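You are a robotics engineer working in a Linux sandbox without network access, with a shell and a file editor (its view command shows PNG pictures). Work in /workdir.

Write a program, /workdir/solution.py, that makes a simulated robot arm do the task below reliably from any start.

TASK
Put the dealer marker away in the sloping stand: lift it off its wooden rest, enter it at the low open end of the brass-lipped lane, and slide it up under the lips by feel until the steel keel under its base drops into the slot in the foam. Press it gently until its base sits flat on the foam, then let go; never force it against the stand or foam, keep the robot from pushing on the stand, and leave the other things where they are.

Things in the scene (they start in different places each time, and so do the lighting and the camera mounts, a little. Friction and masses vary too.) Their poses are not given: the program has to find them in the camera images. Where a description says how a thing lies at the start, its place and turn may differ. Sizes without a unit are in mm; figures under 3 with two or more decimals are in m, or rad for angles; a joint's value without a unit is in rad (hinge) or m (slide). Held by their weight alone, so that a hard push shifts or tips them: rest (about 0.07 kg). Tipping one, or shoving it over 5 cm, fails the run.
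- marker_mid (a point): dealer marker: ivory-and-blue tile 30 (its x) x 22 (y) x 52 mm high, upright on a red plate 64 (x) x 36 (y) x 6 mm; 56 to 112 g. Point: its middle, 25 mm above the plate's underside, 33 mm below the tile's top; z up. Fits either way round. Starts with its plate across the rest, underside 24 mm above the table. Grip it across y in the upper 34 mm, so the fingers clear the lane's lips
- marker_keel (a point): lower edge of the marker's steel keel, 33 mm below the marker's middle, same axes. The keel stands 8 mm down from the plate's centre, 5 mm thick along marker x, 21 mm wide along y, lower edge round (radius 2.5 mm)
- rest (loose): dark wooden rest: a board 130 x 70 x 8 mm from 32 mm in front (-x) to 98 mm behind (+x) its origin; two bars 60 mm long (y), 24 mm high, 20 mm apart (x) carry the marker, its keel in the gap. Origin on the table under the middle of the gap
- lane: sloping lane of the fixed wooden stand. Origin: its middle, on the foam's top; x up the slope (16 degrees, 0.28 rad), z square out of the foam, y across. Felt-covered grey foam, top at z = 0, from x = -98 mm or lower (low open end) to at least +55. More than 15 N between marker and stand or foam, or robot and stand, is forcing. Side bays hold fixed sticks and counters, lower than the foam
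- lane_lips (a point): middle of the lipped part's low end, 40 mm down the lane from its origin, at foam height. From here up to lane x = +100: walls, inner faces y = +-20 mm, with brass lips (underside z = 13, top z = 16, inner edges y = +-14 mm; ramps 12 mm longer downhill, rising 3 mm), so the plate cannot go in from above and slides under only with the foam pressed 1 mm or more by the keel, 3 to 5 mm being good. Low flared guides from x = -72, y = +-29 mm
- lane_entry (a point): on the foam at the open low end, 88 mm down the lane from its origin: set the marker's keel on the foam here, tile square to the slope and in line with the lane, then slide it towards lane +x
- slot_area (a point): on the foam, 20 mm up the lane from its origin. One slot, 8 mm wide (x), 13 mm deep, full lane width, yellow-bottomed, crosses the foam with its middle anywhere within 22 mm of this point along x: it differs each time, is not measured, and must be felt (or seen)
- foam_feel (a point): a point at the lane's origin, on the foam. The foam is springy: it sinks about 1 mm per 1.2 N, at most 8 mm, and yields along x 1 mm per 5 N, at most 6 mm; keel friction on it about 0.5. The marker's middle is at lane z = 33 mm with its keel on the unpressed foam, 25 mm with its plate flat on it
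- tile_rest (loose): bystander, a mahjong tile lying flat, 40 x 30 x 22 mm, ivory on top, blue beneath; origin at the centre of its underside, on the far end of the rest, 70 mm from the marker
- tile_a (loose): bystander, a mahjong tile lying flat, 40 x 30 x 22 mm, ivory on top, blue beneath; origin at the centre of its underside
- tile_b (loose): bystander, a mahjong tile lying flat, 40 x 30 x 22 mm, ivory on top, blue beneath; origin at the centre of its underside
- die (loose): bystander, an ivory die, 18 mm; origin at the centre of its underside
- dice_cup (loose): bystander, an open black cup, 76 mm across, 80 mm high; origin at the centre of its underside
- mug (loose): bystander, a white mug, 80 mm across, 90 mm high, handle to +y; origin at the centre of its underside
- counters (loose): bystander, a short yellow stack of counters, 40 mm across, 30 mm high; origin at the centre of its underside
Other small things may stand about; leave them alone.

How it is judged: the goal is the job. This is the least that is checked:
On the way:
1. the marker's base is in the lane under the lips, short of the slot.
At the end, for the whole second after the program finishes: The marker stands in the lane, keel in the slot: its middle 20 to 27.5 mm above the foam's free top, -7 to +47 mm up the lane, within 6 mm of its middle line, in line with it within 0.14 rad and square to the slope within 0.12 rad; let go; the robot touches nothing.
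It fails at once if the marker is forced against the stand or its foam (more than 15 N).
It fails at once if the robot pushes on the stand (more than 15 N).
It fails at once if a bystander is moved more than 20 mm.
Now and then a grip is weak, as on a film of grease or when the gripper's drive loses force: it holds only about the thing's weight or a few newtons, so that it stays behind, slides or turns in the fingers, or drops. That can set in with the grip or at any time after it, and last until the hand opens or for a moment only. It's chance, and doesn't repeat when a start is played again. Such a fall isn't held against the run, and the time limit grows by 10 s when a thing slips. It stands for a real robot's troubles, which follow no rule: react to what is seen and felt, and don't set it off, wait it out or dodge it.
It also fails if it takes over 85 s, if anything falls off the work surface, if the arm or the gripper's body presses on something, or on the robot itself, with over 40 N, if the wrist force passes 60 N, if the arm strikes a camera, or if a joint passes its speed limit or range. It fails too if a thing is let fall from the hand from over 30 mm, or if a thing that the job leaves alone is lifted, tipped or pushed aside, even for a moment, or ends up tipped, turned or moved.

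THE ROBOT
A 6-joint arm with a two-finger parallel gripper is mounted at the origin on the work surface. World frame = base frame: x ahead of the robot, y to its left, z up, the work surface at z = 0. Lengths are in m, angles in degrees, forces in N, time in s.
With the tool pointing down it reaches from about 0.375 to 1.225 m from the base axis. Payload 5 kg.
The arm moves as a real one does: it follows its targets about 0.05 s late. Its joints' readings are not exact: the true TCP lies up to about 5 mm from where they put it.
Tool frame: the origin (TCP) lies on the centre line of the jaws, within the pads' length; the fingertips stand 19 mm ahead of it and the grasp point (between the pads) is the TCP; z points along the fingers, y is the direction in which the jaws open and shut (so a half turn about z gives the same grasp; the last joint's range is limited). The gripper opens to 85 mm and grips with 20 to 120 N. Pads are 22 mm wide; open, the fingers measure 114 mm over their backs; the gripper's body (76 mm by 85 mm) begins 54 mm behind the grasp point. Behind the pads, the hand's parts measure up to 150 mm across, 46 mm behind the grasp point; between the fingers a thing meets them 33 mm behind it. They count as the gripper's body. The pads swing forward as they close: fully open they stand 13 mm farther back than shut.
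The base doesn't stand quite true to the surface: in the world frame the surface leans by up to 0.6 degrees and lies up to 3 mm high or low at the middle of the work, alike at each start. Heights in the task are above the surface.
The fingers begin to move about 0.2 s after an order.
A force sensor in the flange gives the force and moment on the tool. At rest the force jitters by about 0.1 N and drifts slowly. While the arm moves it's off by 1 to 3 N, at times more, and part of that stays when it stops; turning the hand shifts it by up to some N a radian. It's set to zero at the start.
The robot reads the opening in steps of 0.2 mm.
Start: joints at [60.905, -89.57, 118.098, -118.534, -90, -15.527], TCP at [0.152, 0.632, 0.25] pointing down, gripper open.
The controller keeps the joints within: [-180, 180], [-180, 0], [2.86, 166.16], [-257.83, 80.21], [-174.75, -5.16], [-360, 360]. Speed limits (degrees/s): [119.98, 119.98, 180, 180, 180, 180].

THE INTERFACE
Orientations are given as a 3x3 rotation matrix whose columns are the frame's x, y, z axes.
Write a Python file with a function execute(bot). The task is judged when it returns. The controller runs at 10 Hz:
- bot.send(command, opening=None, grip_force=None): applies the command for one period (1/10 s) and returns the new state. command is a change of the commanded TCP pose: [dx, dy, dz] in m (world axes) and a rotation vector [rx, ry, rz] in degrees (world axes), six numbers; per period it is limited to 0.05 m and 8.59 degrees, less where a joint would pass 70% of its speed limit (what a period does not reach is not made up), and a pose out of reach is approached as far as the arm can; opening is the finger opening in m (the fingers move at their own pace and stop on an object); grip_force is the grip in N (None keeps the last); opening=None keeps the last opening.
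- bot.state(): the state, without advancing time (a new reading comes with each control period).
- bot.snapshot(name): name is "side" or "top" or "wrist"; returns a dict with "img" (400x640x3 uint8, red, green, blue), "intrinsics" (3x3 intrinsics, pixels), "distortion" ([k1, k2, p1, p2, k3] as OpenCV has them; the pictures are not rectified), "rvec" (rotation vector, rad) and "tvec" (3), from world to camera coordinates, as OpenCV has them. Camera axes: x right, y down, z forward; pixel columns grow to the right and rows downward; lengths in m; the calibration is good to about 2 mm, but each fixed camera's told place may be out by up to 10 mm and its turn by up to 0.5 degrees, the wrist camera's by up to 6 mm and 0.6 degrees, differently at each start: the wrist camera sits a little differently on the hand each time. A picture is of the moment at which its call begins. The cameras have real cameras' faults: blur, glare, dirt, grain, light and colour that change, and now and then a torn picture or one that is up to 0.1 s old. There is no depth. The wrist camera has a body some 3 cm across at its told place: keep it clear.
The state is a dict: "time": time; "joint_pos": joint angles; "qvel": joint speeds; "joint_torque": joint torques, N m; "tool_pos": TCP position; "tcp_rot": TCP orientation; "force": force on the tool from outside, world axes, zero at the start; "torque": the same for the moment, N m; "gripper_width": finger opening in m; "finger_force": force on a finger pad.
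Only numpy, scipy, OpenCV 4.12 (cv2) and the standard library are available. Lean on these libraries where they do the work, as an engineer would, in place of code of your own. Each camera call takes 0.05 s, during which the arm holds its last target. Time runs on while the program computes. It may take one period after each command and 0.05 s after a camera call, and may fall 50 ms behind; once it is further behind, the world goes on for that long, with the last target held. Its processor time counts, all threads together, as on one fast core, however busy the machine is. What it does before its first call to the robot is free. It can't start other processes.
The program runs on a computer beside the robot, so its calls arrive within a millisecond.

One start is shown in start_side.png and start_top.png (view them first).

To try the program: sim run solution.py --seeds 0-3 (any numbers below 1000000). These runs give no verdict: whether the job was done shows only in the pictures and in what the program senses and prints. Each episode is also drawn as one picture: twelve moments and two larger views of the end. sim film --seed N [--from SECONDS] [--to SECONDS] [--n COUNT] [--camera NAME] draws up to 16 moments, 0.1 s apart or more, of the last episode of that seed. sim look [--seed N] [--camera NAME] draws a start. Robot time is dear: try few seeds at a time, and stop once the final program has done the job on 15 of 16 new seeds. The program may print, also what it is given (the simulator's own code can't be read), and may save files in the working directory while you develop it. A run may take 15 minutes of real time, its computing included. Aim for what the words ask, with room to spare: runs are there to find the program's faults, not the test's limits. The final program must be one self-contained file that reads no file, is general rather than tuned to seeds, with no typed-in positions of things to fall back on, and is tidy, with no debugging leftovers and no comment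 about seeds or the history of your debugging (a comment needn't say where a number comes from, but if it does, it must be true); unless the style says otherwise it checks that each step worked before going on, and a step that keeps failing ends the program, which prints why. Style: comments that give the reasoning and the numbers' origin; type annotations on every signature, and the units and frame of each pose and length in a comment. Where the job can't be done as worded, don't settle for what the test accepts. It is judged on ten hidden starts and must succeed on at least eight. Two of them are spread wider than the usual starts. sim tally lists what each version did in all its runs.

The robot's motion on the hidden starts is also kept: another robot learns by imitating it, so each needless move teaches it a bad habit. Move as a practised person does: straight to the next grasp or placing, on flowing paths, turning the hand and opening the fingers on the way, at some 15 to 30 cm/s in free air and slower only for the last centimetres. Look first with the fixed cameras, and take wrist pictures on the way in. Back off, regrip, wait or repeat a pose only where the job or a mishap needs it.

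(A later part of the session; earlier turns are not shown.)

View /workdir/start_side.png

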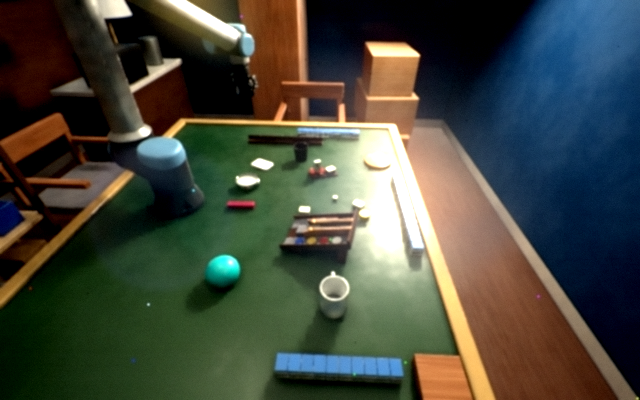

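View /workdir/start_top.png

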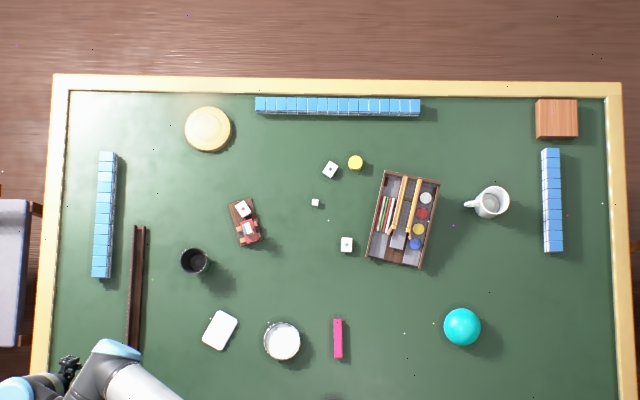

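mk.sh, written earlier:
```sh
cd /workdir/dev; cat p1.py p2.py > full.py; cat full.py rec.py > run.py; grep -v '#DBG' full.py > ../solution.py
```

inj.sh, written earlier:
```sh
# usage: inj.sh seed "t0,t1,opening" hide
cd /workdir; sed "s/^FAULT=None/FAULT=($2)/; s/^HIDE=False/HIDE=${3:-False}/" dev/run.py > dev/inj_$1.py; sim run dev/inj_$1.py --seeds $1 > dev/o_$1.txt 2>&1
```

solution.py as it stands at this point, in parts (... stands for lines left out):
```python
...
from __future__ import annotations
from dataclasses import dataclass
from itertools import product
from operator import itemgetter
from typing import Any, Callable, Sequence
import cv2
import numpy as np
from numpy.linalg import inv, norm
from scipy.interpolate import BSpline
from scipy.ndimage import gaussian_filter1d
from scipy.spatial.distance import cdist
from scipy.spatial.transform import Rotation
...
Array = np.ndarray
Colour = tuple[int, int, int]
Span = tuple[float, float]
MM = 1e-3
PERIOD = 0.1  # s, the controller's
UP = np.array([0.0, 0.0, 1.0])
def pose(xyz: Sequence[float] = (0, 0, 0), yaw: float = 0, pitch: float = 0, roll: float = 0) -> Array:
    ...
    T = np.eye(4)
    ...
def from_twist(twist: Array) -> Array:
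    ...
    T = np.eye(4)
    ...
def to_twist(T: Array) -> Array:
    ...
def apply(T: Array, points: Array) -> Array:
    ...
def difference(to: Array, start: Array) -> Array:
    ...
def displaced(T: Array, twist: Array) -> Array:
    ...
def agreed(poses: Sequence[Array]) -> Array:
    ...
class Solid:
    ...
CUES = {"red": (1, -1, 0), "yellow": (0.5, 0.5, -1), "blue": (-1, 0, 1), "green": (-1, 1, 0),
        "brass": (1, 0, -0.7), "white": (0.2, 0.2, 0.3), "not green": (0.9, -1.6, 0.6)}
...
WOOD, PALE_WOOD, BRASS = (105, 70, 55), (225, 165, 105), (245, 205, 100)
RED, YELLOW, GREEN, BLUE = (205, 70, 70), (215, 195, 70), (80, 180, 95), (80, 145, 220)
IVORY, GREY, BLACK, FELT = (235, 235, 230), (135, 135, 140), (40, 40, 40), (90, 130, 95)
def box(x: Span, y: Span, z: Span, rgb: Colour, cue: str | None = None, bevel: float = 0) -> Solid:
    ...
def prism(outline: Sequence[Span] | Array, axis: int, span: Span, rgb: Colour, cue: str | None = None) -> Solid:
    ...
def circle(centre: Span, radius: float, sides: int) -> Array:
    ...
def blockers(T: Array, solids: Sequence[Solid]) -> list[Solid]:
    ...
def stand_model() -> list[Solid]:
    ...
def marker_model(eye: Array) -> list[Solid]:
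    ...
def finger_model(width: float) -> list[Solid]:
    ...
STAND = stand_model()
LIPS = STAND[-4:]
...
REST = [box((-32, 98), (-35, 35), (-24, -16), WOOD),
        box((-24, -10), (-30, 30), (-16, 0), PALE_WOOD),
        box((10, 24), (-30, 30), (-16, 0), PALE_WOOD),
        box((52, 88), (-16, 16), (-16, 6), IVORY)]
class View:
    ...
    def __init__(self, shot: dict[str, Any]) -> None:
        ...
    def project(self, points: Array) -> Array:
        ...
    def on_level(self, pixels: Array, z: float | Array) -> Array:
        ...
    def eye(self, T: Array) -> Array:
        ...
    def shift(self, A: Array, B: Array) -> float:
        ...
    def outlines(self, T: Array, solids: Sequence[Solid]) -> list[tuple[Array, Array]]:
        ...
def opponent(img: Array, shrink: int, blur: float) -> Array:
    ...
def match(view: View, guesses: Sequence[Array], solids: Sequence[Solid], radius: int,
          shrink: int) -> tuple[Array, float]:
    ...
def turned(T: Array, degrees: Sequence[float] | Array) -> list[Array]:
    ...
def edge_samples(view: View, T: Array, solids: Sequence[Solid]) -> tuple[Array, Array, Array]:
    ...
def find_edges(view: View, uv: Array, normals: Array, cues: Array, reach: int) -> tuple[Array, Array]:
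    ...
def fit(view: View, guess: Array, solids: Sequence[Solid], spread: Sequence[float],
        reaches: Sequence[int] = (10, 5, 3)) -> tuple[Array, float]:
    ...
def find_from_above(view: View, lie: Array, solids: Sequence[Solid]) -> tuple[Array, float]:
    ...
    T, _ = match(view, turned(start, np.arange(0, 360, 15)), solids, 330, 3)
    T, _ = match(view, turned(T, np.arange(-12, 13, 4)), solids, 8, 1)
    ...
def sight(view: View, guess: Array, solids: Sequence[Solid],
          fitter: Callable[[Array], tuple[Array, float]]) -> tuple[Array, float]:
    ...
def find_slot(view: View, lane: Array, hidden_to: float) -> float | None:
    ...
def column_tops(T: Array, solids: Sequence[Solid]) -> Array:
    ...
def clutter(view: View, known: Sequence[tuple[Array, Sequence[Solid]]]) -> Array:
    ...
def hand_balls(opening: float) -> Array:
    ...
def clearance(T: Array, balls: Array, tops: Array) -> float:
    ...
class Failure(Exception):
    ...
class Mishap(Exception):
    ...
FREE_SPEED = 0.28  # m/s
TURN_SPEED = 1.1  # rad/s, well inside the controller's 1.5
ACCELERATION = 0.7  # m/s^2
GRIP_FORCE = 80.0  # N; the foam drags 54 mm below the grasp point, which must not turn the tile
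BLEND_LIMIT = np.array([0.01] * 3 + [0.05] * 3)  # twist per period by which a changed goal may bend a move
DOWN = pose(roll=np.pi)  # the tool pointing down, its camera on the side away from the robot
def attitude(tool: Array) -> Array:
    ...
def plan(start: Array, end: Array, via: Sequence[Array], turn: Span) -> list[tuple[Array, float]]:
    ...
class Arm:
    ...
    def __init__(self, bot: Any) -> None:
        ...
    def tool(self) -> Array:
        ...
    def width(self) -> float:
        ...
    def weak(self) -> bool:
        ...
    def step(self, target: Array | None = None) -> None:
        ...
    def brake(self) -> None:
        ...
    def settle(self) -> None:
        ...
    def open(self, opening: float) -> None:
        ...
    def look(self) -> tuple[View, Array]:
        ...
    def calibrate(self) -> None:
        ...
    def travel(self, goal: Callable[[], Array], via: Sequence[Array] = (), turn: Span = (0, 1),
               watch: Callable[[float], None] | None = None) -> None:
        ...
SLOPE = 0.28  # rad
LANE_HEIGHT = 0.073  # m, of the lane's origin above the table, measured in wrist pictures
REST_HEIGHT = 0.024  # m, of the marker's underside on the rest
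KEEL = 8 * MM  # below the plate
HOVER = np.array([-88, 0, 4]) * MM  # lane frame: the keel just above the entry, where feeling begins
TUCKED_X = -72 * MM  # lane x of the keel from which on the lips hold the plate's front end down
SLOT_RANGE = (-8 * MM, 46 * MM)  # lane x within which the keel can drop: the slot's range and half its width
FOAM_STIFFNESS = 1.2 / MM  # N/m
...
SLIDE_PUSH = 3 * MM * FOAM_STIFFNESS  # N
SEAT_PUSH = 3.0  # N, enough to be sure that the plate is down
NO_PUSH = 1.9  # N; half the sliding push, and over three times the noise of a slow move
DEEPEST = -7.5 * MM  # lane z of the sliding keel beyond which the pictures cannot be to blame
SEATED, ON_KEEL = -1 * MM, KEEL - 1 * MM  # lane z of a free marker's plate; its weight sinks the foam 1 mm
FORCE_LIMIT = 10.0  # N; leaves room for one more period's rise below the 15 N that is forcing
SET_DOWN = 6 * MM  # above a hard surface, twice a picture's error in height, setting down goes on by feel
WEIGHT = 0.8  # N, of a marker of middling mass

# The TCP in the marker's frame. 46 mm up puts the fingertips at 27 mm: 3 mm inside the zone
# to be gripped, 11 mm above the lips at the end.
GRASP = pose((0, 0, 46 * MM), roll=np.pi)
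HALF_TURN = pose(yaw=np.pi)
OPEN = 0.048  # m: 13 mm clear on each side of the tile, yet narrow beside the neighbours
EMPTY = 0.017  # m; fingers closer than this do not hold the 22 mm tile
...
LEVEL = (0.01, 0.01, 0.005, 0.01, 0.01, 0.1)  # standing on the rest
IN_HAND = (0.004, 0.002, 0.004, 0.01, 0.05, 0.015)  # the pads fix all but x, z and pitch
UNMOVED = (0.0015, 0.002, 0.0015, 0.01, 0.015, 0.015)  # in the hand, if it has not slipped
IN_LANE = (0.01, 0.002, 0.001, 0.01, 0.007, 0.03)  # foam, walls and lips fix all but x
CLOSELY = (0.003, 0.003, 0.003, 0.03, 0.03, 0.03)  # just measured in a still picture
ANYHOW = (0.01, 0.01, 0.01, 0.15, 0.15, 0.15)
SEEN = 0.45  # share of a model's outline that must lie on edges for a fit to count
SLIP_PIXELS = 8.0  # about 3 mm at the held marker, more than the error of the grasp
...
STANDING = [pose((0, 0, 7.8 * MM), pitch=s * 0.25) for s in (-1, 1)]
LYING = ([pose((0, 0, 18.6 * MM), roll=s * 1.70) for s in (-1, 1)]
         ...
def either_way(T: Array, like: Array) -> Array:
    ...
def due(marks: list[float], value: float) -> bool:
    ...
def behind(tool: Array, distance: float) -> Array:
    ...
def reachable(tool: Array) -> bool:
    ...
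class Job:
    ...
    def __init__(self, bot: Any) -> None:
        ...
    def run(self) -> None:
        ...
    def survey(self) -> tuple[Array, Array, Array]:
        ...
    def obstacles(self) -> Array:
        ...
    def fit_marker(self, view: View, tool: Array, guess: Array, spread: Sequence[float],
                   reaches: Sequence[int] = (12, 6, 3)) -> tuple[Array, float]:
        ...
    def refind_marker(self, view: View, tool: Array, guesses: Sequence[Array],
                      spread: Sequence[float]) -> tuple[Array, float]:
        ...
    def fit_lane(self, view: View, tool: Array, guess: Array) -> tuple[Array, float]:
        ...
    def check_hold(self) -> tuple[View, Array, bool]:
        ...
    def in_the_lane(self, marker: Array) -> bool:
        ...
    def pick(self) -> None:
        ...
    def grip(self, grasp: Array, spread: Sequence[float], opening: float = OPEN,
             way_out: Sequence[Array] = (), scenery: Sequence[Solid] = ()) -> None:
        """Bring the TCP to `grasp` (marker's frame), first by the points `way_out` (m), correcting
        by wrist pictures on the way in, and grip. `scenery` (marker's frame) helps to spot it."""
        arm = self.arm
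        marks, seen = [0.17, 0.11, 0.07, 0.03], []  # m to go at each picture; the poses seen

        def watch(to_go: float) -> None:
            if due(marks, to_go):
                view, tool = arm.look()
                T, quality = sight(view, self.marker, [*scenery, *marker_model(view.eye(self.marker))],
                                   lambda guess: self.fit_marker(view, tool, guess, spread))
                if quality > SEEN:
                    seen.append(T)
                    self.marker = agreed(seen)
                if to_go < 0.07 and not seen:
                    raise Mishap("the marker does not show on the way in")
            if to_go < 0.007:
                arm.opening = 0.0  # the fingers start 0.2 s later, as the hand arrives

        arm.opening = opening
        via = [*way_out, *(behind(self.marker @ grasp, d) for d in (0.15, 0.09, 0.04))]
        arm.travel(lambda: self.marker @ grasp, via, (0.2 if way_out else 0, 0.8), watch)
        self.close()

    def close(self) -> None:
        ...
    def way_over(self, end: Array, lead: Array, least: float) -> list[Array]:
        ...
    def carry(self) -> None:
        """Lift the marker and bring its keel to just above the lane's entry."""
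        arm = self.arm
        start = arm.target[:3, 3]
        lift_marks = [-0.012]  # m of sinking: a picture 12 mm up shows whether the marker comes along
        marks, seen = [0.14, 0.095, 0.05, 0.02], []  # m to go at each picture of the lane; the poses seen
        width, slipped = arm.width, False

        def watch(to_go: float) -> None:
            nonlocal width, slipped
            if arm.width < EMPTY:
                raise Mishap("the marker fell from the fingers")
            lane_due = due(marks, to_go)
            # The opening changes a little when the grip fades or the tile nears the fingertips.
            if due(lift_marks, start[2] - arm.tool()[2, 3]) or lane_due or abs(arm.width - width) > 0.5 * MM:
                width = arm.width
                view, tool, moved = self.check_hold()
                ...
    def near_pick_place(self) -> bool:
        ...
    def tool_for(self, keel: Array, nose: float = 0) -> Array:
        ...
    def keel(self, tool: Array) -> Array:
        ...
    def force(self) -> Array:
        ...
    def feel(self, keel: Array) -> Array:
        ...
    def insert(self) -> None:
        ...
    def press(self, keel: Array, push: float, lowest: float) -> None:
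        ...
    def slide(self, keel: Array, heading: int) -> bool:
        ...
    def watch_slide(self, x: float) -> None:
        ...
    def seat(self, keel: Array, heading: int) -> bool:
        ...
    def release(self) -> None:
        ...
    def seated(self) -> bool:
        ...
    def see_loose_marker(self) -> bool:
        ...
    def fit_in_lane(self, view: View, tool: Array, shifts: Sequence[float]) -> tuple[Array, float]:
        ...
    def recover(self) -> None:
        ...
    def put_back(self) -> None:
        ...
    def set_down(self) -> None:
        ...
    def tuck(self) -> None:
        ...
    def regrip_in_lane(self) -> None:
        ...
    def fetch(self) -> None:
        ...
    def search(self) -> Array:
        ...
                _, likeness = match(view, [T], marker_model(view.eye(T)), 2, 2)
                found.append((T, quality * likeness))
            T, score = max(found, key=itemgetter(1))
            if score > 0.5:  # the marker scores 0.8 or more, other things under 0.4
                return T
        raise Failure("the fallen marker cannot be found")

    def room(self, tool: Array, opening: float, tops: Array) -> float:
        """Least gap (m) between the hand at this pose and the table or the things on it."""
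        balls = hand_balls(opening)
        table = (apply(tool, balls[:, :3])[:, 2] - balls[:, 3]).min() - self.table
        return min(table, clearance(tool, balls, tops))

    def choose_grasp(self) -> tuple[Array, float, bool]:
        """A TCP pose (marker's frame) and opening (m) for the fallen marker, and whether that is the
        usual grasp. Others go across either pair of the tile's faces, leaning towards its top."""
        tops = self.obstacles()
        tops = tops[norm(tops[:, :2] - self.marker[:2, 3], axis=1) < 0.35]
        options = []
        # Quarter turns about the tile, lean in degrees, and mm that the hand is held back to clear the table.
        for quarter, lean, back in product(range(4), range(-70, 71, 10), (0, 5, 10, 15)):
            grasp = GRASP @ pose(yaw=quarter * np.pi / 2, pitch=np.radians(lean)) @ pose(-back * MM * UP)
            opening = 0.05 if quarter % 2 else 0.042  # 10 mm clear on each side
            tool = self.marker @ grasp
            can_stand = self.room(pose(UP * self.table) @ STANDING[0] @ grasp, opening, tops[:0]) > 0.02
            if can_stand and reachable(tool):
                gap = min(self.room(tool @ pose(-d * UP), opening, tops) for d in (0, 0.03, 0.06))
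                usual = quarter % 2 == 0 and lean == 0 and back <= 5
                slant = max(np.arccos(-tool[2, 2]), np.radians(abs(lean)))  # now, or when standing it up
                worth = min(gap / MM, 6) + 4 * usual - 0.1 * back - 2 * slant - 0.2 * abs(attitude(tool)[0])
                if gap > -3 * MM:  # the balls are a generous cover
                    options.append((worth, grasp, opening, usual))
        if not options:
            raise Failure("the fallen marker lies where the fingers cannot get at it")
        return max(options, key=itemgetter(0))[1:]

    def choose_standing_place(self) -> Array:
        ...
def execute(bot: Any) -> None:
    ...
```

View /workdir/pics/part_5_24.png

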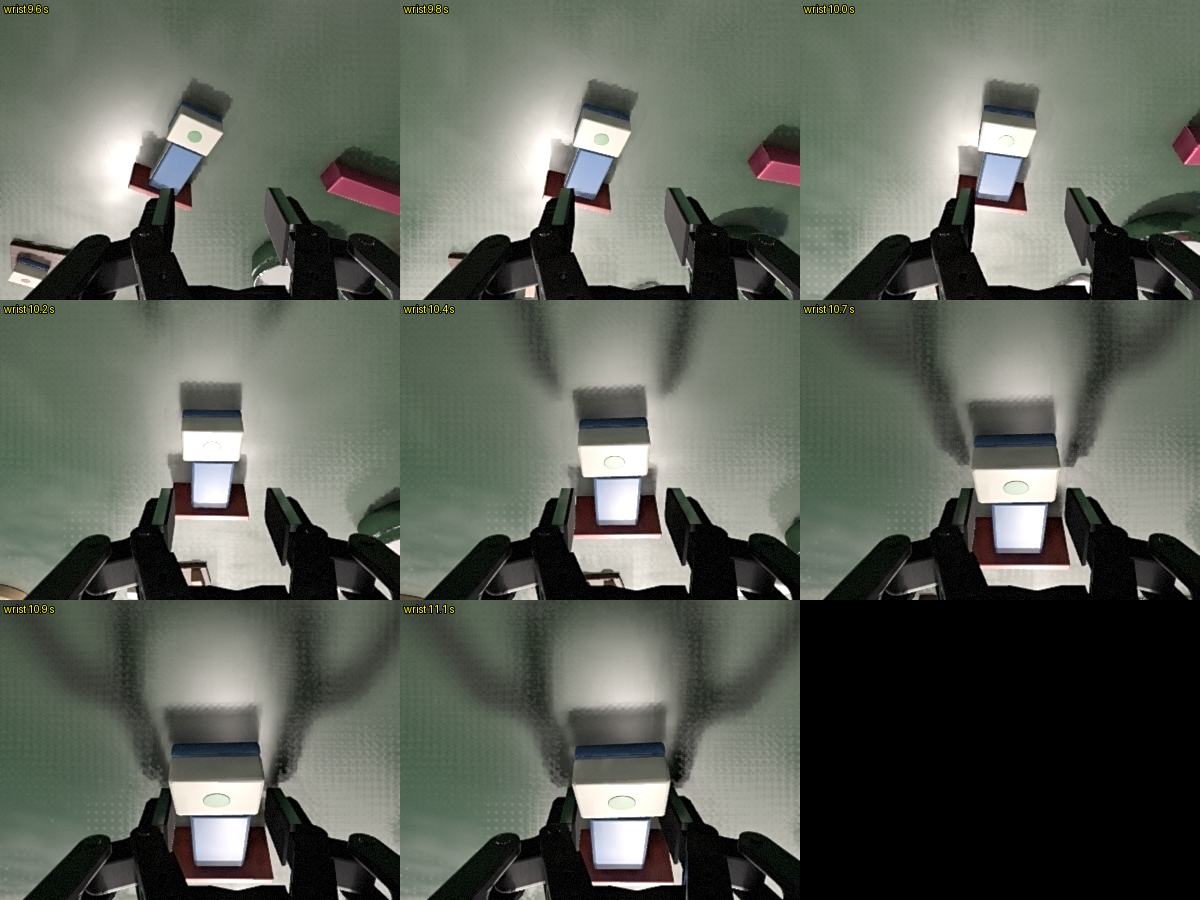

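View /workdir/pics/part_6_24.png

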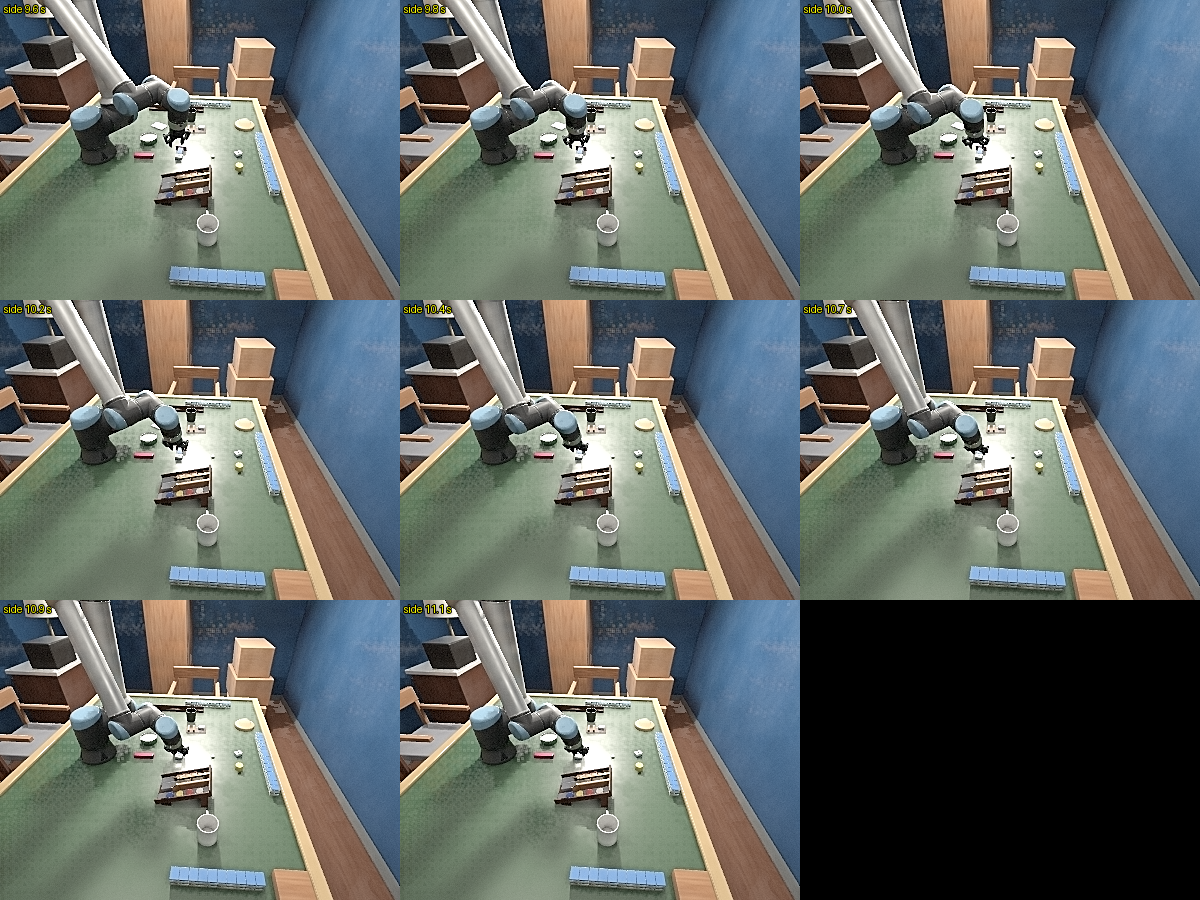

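```bash
cd /workdir && python3 - <<'E'
p='dev/p2.py'; s=open(p).read()
def rep(a,b):
    global s
    assert s.count(a)==1,a
    s=s.replace(a,b)
rep('''        def watch(to_go: float) -> None:
            if due(marks, to_go):
                view, tool = arm.look()
                T, quality = sight(view, self.marker,''','''        def goal() -> Array:
            """The grasp, raised if need be so that the pads cannot swing into the table as they shut."""
            tool = self.marker @ grasp
            return pose(max(0.0, TABLE_GAP - self.room(tool, opening)) * UP) @ tool

        def watch(to_go: float) -> None:
            if due(marks, to_go):
                view, tool = arm.look()
                T, quality = sight(view, self.marker,''')
rep("arm.travel(lambda: self.marker @ grasp, via,","arm.travel(goal, via,")
rep("WEIGHT = 0.8","TABLE_GAP = 5 * MM  # kept below the hand; the felt's height is known to some 3 mm\nWEIGHT = 0.8")
rep('''    def room(self, tool: Array, opening: float, tops: Array) -> float:
        """Least gap (m) between the hand at this pose and the table or the things on it."""''','''    def room(self, tool: Array, opening: float, tops: Array | None = None) -> float:
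        """Least gap (m) between the hand at this pose and the table or the things with these tops."""''')
rep("        return min(table, clearance(tool, balls, tops))","        return table if tops is None else min(table, clearance(tool, balls, tops))")
rep('''        # Quarter turns about the tile, lean in degrees, and mm that the hand is held back to clear the table.
        for quarter, lean, back in product(range(4), range(-70, 71, 10), (0, 5, 10, 15)):
            grasp = GRASP @ pose(yaw=quarter * np.pi / 2, pitch=np.radians(lean)) @ pose(-back * MM * UP)
''','''        # Quarter turns about the tile, lean in degrees, mm that the hand is held back to clear the
        # table, and mm nearer to the plate to clear a neighbour.
        for quarter, lean, back, lower in product(range(4), range(-70, 71, 10), (0, 5, 10, 15), (0, 10)):
            grasp = GRASP @ pose(lower * MM * UP, quarter * np.pi / 2, np.radians(lean)) @ pose(-back * MM * UP)
''')
rep("grasp, opening, tops[:0]) > 0.02\n            if can_stand and reachable(tool):","grasp, opening) > 0.02\n            if can_stand and reachable(tool) and self.room(tool, opening) > TABLE_GAP / 2:")
rep("and lean == 0 and back <= 5","and lean == 0 and back <= 5 and lower == 0")
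rep("- 0.1 * back - 2 * slant - 0.2 * abs(attitude(tool)[0])","- 0.1 * (back + lower) - 2 * slant - 0.2 * abs(attitude(tool)[0])")
open(p,'w').write(s)
E
sh dev/mk.sh; awk 'length>120' solution.py; sh dev/inj.sh 24 "1.1,1.4,.03" & sh dev/inj.sh 19 "0.7,1.0,.03"; wait; grep -v '^      [0-9]\|lane \|slot ' dev/o_24.txt; grep -v '^      [0-9]\|lane \|slot ' dev/o_19.txt
```

```text
seed 24: ran (30.88 s, 1.83 s of it while the program computed)
  peaks (forces smoothed over 0.04 s; joint_speed as a share of its limit): {'wrist_N': 16.83, 'joint_speed': 0.42}
  printed:
    calib 0.8421052631578947 [ 2.52 -3.96  2.48]
    top 0.703118085861206 0.7442368268966675 [0.49 0.31 0.02 0.   0.   0.14] [ 0.53 -0.24  0.07  0.   -0.28  0.  ]
    pick 0.145 0.9 [505.38 295.62  30.26  -0.13   0.02   6.55]
    pick 0.109 0.93 [505.05 295.02  28.91  -0.08   0.19   6.53]
    pick 0.054 0.87 [503.78 294.62  25.78  -0.26   0.36   6.74]
    pick 0.023 0.77 [503.55 294.22  25.09  -0.03   0.36   7.  ]
    hold 4.12 0.68 px 2.0 [-0.14  0.35  0.64  0.13  1.3  -0.09] 20.8 78
    hold 5.17 0.46 px 23.6 [  3.1    0.45 -11.08  -0.57  -1.28   0.4 ] 29.9 0
      again 0.8 43.5 [ -2.58   0.47 -32.91   0.21   0.01   0.09]
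    At 5.6 s: the marker fell from the fingers.
      Then the fingers are empty.
    loose 0.12
    loose 0.21
      cand 0.51 0.62 [460.46  66.91  19.91] [ 0.01 -0.98  0.2 ]
      cand 0.95 0.78 [460.89  71.86  18.32] [ 0.01  0.99 -0.14]
      cand 0.41 0.66 [296.53 -11.58  37.87] [ 0.89  0.36 -0.29]
      cand 0.41 0.68 [297.77 -11.42  39.92] [-0.9  -0.33 -0.28]
    grasp (np.float64(-3.4425149623647338), array([[ 0.  , -1.  ,  0.  , -0.  ],
           [-0.34, -0.  , -0.94,  0.01],
           [ 0.94,  0.  , -0.34,  0.04],
           [ 0.  ,  0.  ,  0.  ,  1.  ]]), 0.05, False)
    pick 0.166 0.91 [461.22  72.63  18.3   97.37  -8.35  -5.93]
    pick 0.108 0.82 [460.48  73.89  16.12  96.39  -7.99  -5.94]
    pick 0.056 0.77 [460.74  74.78  15.77  93.03  -7.62  -5.3 ]
    pick 0.023 0.63 [460.96  68.45  16.84  95.54  -8.36  -6.35]
    place (np.float64(14.246660777607747), array([[ 0.84,  0.5 ,  0.21,  0.46],
           [-0.48,  0.87, -0.12,  0.07],
           [-0.25,  0.  ,  0.97,  0.01],
           [ 0.  ,  0.  ,  0.  ,  1.  ]]))
    pick 0.167 1.0 [463.6   73.94  14.24   3.03  13.97 -29.49]
    pick 0.108 0.95 [464.13  72.9   13.72   3.78  14.36 -29.48]
    pick 0.054 0.92 [462.83  73.43  11.12   3.49  14.82 -29.74]
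    pick 0.022 0.92 [462.14  73.69  10.27   3.53  14.79 -29.7 ]
    hold 21.57 0.8 px 2.2 [-0.48  0.23 -0.56 -0.    0.86  0.01] 20.8 79
    hold 23.02 0.8 px 2.9 [ 0.77  0.38  0.75 -0.03  0.8   0.02] 20.8 79
    hold 23.32 0.85 px 3.9 [0.54 0.33 0.93 0.16 1.59 0.13] 20.8 79
    hold 23.63 0.88 px 3.0 [ 0.16 -0.58 -1.09 -0.33  0.23 -0.26] 20.8 79
    hold 23.98 0.81 px 3.9 [ 0.64  0.28  1.17 -0.1   1.64  0.15] 20.8 79
    hold 24.33 0.76 px 3.4 [ 0.56 -0.09  0.26 -0.23  0.93  0.04] 20.8 79
    hold 25.38 0.82 px 3.2 [ 0.24 -0.03 -0.08 -0.16  0.92  0.14] 20.8 79
    hold 25.93 0.86 px 10.0 [ 2.63  0.46  5.24  0.07 -2.71 -0.09] 20.8 79
      again 0.83 2.9 [ 0.38  0.21 -0.51  0.04  0.35  0.19]
    hold 26.48 0.82 px 3.9 [0.5  0.14 0.55 0.03 1.35 0.24] 20.8 79
    hold 27.03 0.79 px 3.8 [ 0.51  0.03  0.56 -0.    1.32  0.21] 20.8 79
    hold 28.38 0.79 px 4.1 [ 0.07 -0.07 -0.15 -0.02  1.39  0.16] 20.8 79
    free [12.48 -0.05 -0.63 -0.01  0.   -0.01]
    loose 0.81
    free [11.21 -0.08 -1.26  0.21  0.1   0.94]
    rec 186396
seed 24 drawn, picture: /workdir/pics/film_57_24.png
1 run
seed 19: ran (30.54 s, 1.49 s of it while the program computed)
  peaks (forces smoothed over 0.04 s; joint_speed as a share of its limit): {'wrist_N': 15.61, 'joint_speed': 0.38}
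  printed:
    calib 0.8297872340425532 [-4.34 -2.6   0.23]
    top 0.7633762359619141 0.7322576642036438 [ 0.47  0.27  0.02  0.    0.   -0.23] [ 0.62 -0.2   0.07 -0.04 -0.28 -0.26]
    pick 0.144 0.93 [474.23 254.01  25.73  -0.24   0.02 -13.94]
    pick 0.108 0.94 [473.91 254.45  25.17  -0.31   0.1  -13.64]
    pick 0.053 0.92 [473.04 254.88  24.52  -0.29   0.16 -13.62]
    pick 0.023 0.86 [472.93 255.1   24.92  -0.11   0.11 -13.43]
    hold 4.46 0.8 px 2.9 [-0.85 -0.02  0.9  -0.03  1.91 -0.17] 21.0 78
    hold 5.11 0.26 px 26.4 [ 5.74  2.92 -4.9  -0.17  0.37  0.12] 29.9 0
      again 0.8 49.8 [ -2.09   2.86 -33.01   0.1   -0.22   2.58]
    At 5.5 s: the marker fell from the fingers.
      Then the fingers are empty.
    loose 0.11
    loose 0.11
      cand 0.68 0.74 [472.76 141.28  19.62] [-0.17 -0.98  0.12]
      cand 0.96 0.89 [478.14 146.98  19.5 ] [-0.02  0.99 -0.14]
      cand 0.43 0.73 [298.04  -5.08  40.17] [ 0.85  0.22 -0.47]
      cand 0.44 0.73 [298.68  -4.92  40.78] [-0.86 -0.2  -0.46]
    grasp (np.float64(0.721051265185768), array([[ 0.  , -1.  ,  0.  , -0.  ],
           [-0.34, -0.  , -0.94,  0.01],
           [ 0.94,  0.  , -0.34,  0.04],
           [ 0.  ,  0.  ,  0.  ,  1.  ]]), 0.05, False)
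    pick 0.164 0.87 [477.01 146.54  17.85  98.14  -4.83  -4.37]
    pick 0.107 0.74 [474.99 146.96  16.54  97.41  -4.53  -4.18]
    pick 0.054 0.87 [474.86 143.96  19.17  97.85  -4.04  -4.42]
    pick 0.023 0.81 [475.15 143.72  19.49  97.9   -4.24  -4.63]
    place (np.float64(13.58321978961514), array([[ 0.48,  0.87,  0.12,  0.47],
           [-0.84,  0.5 , -0.21,  0.14],
           [-0.25,  0.  ,  0.97,  0.01],
           [ 0.  ,  0.  ,  0.  ,  1.  ]]))
    pick 0.166 1.0 [474.16 142.3    8.54   6.52  12.6  -60.28]
    pick 0.108 0.95 [475.84 141.66  10.12   6.98  13.56 -60.13]
    pick 0.054 0.93 [475.12 143.29   7.67   7.01  13.   -60.77]
    pick 0.022 0.92 [475.08 143.63   8.05   6.87  12.86 -60.8 ]
    hold 21.14 0.79 px 1.3 [-0.    0.09  0.93  0.37  0.48 -0.1 ] 21.0 79
    hold 22.79 0.82 px 2.7 [-0.04  0.29  2.03  0.21  1.37 -0.29] 21.0 79
    hold 23.04 0.81 px 2.7 [-0.38  0.    1.54  0.16  1.64 -0.24] 21.0 79
    hold 23.29 0.77 px 3.2 [-0.5  -0.19  1.65  0.06  1.92 -0.07] 21.0 79
    hold 23.64 0.83 px 2.2 [-0.64 -0.13  0.71  0.01  1.01 -0.04] 21.0 79
    hold 23.99 0.82 px 2.7 [-0.6  -0.09  1.13 -0.    1.57 -0.01] 21.0 79
    hold 25.34 0.78 px 1.7 [-0.39 -0.    0.72  0.09  0.78 -0.36] 21.0 79
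    hold 25.89 0.75 px 1.2 [-0.57 -0.32 -0.44 -0.05 -0.11 -0.31] 21.0 79
    hold 26.44 0.74 px 1.0 [-0.62 -0.08 -0.62 -0.04 -0.28 -0.41] 21.0 79
    hold 26.99 0.7 px 0.9 [-0.55  0.   -0.26 -0.08  0.04 -0.32] 21.0 79
    hold 28.04 0.75 px 0.9 [-0.5   0.   -0.45 -0.05 -0.17 -0.32] 21.0 79
    free [14.92 -0.   -2.09  0.01 -0.   -0.02]
    loose 0.83
    free [14.48 -0.72 -1.18 -0.41 -0.03 -0.17]
    rec 185539
seed 19 drawn, picture: /workdir/pics/film_56_19.png
1 run
```

View /workdir/pics/film_57_24.png

```bash
cd /workdir && grep Seated dev/o_24.txt dev/o_19.txt; sed -n 545,570p dev/p2.py; sed -n 570,600p dev/p2.py; grep -n "DBG\|seed\|print(" solution.py; python3 -m pyflakes solution.py 2>&1 | head; sim film --seed 24 --from 9 --to 20 --n 12 --camera top
```

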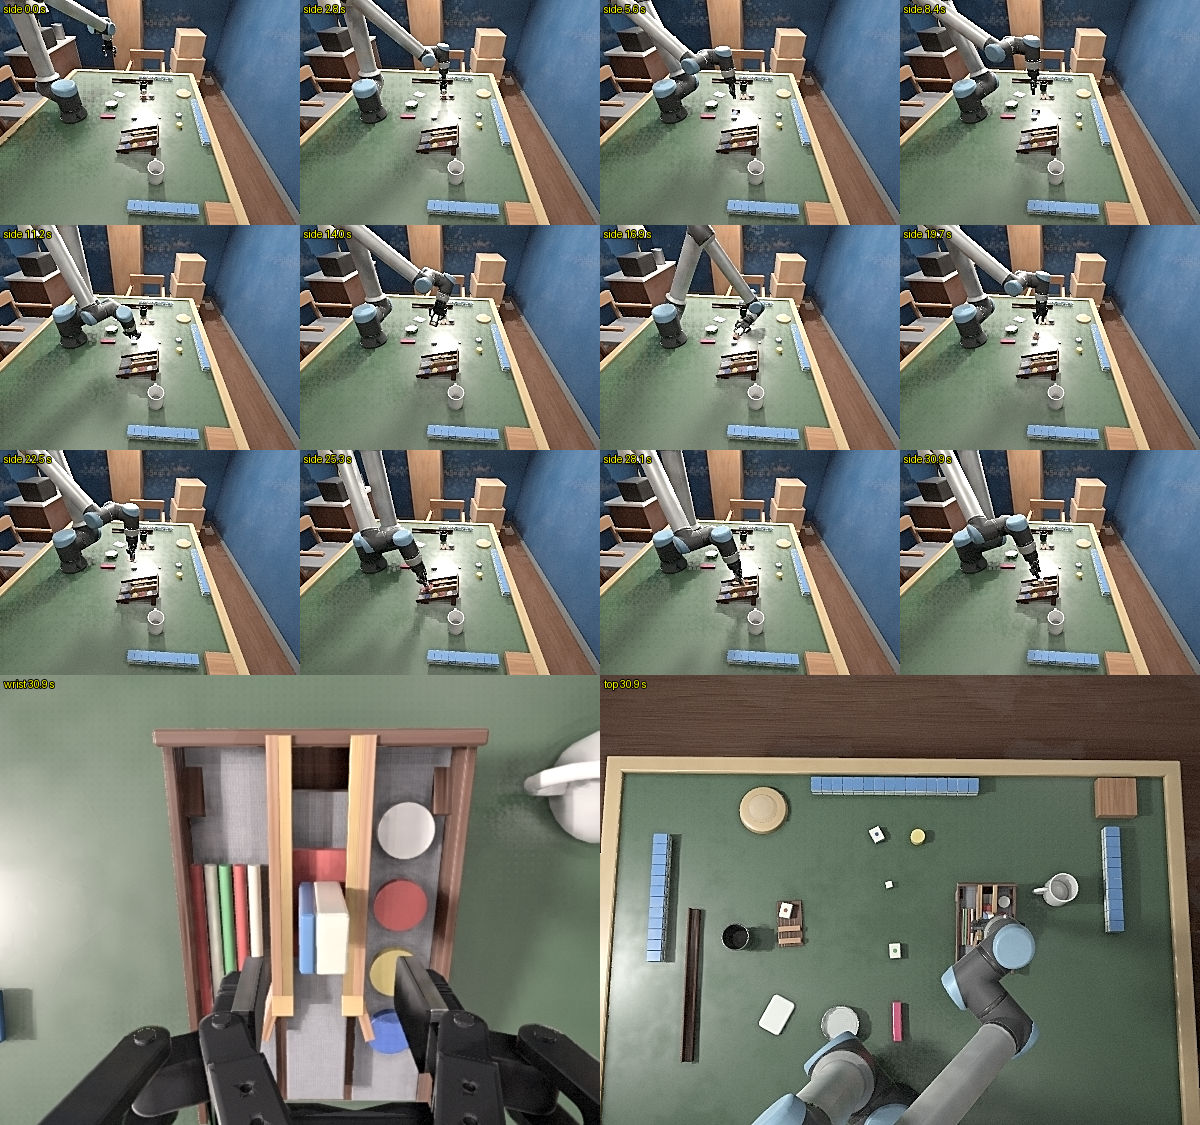

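```text
dev/o_24.txt:    Seated, as seen: the plate is at lane x 11.2, y -0.1, z -1.3 mm.
dev/o_19.txt:    Seated, as seen: the plate is at lane x 14.5, y -0.7, z -1.2 mm.
            raise Mishap("the grip has gone weak")
        self.arm.step(self.tool_for(keel))
        force = self.force()
        print('  %.2f'%self.arm.state['time'],keel*1e3,force.round(1),round(self.arm.state['finger_force']),round(self.arm.width*1e3,1))#DBG
        if norm(force) > FORCE_LIMIT:
            self.arm.step(self.tool_for(self.keel(self.arm.tool()) + 0.2 * MM * force))
            raise Mishap("the marker catches")
        keel[1] += 0.15 * MM * (force[1] - np.clip(force[1], -1.5, 1.5))  # less than 1.5 N may be noise
        return force

    def insert(self) -> None:
        """Press the keel into the foam, slide it up to the slot and seat it; once more, back down
        the lane, if the slot was missed."""
        keel = self.keel(self.arm.target)
        keel[1] = 0
        if keel[2] < -KEEL / 2:  # gripped afresh with the keel already in the slot
            self.press(keel, SEAT_PUSH, DEEPEST - KEEL)
            return
        self.press(keel, SLIDE_PUSH, DEEPEST)
        passed = bool(self.slot_sightings) and keel[0] > np.median(self.slot_sightings)
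        for heading in (-1, 1) if passed else (1, -1):
            false_drops = 0
            while self.slide(keel, heading):
                if self.seat(keel, heading):
                    return
                false_drops += 1
                false_drops += 1
                if false_drops > 5:
                    raise Mishap("the marker neither slides nor sinks")
        raise Failure("no slot can be felt")

    def press(self, keel: Array, push: float, lowest: float) -> None:
        """Lower the keel point (m, lane frame) until the foam pushes back with `push` N, each step
        by half of what is missing, but not below lane z `lowest` (m)."""
        force = self.force()
        while force[2] < 0.73 * push:  # the arm lags, and adds most of the rest by itself
            keel[2] -= np.clip(0.5 * (push - force[2]) / FOAM_STIFFNESS, 0.3 * MM, 1.3 * MM)
            if keel[2] < lowest:
                raise Mishap("the marker gives way instead of the foam")
            force = self.feel(keel)

    def slide(self, keel: Array, heading: int) -> bool:
        """Slide the keel point (m, lane frame) up (+1) or down (-1) the lane. True when the foam's
        push ends, as it does over the slot; False at the end of the slot's range."""
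        stride, unwatched = 0.0, 0
        while keel[0] < SLOT_RANGE[1] if heading > 0 else keel[0] > SLOT_RANGE[0]:
            # 5 cm/s until the slot is near, then 1.5 cm/s, at which its far wall adds under 8 N a period.
            if self.slot_sightings:
                plain = abs(np.median(self.slot_sightings) - keel[0]) - 7 * MM
            else:
                plain = SLOT_RANGE[0] - keel[0]
            stride = min(stride + 2 * MM, np.clip(0.6 * plain, 1.5 * MM, 5 * MM))
            keel[0] += heading * stride
            force = self.feel(keel)
            if keel[0] > SLOT_RANGE[0] and (force[2] < NO_PUSH or -heading * force[0] > 7):
                return True
            if plain > 2 * MM or force[2] > SLIDE_PUSH:  # near the slot, a fading push is not followed down
554:        print("The fingertips do not show clearly; using the wrist camera's told place.")
670:                print(f"At {self.arm.state['time']:.1f} s: {what}.")
989:        print(f"Seated, as {'seen' if seen else 'felt'}: the plate is at lane x {x:.1f}, y {y:.1f}, z {z:.1f} mm.")
1038:                print(f"  Then {what}.")
1200:        print(f"Stopped: {why}.")
picture: /workdir/pics/part_7_24.png
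```

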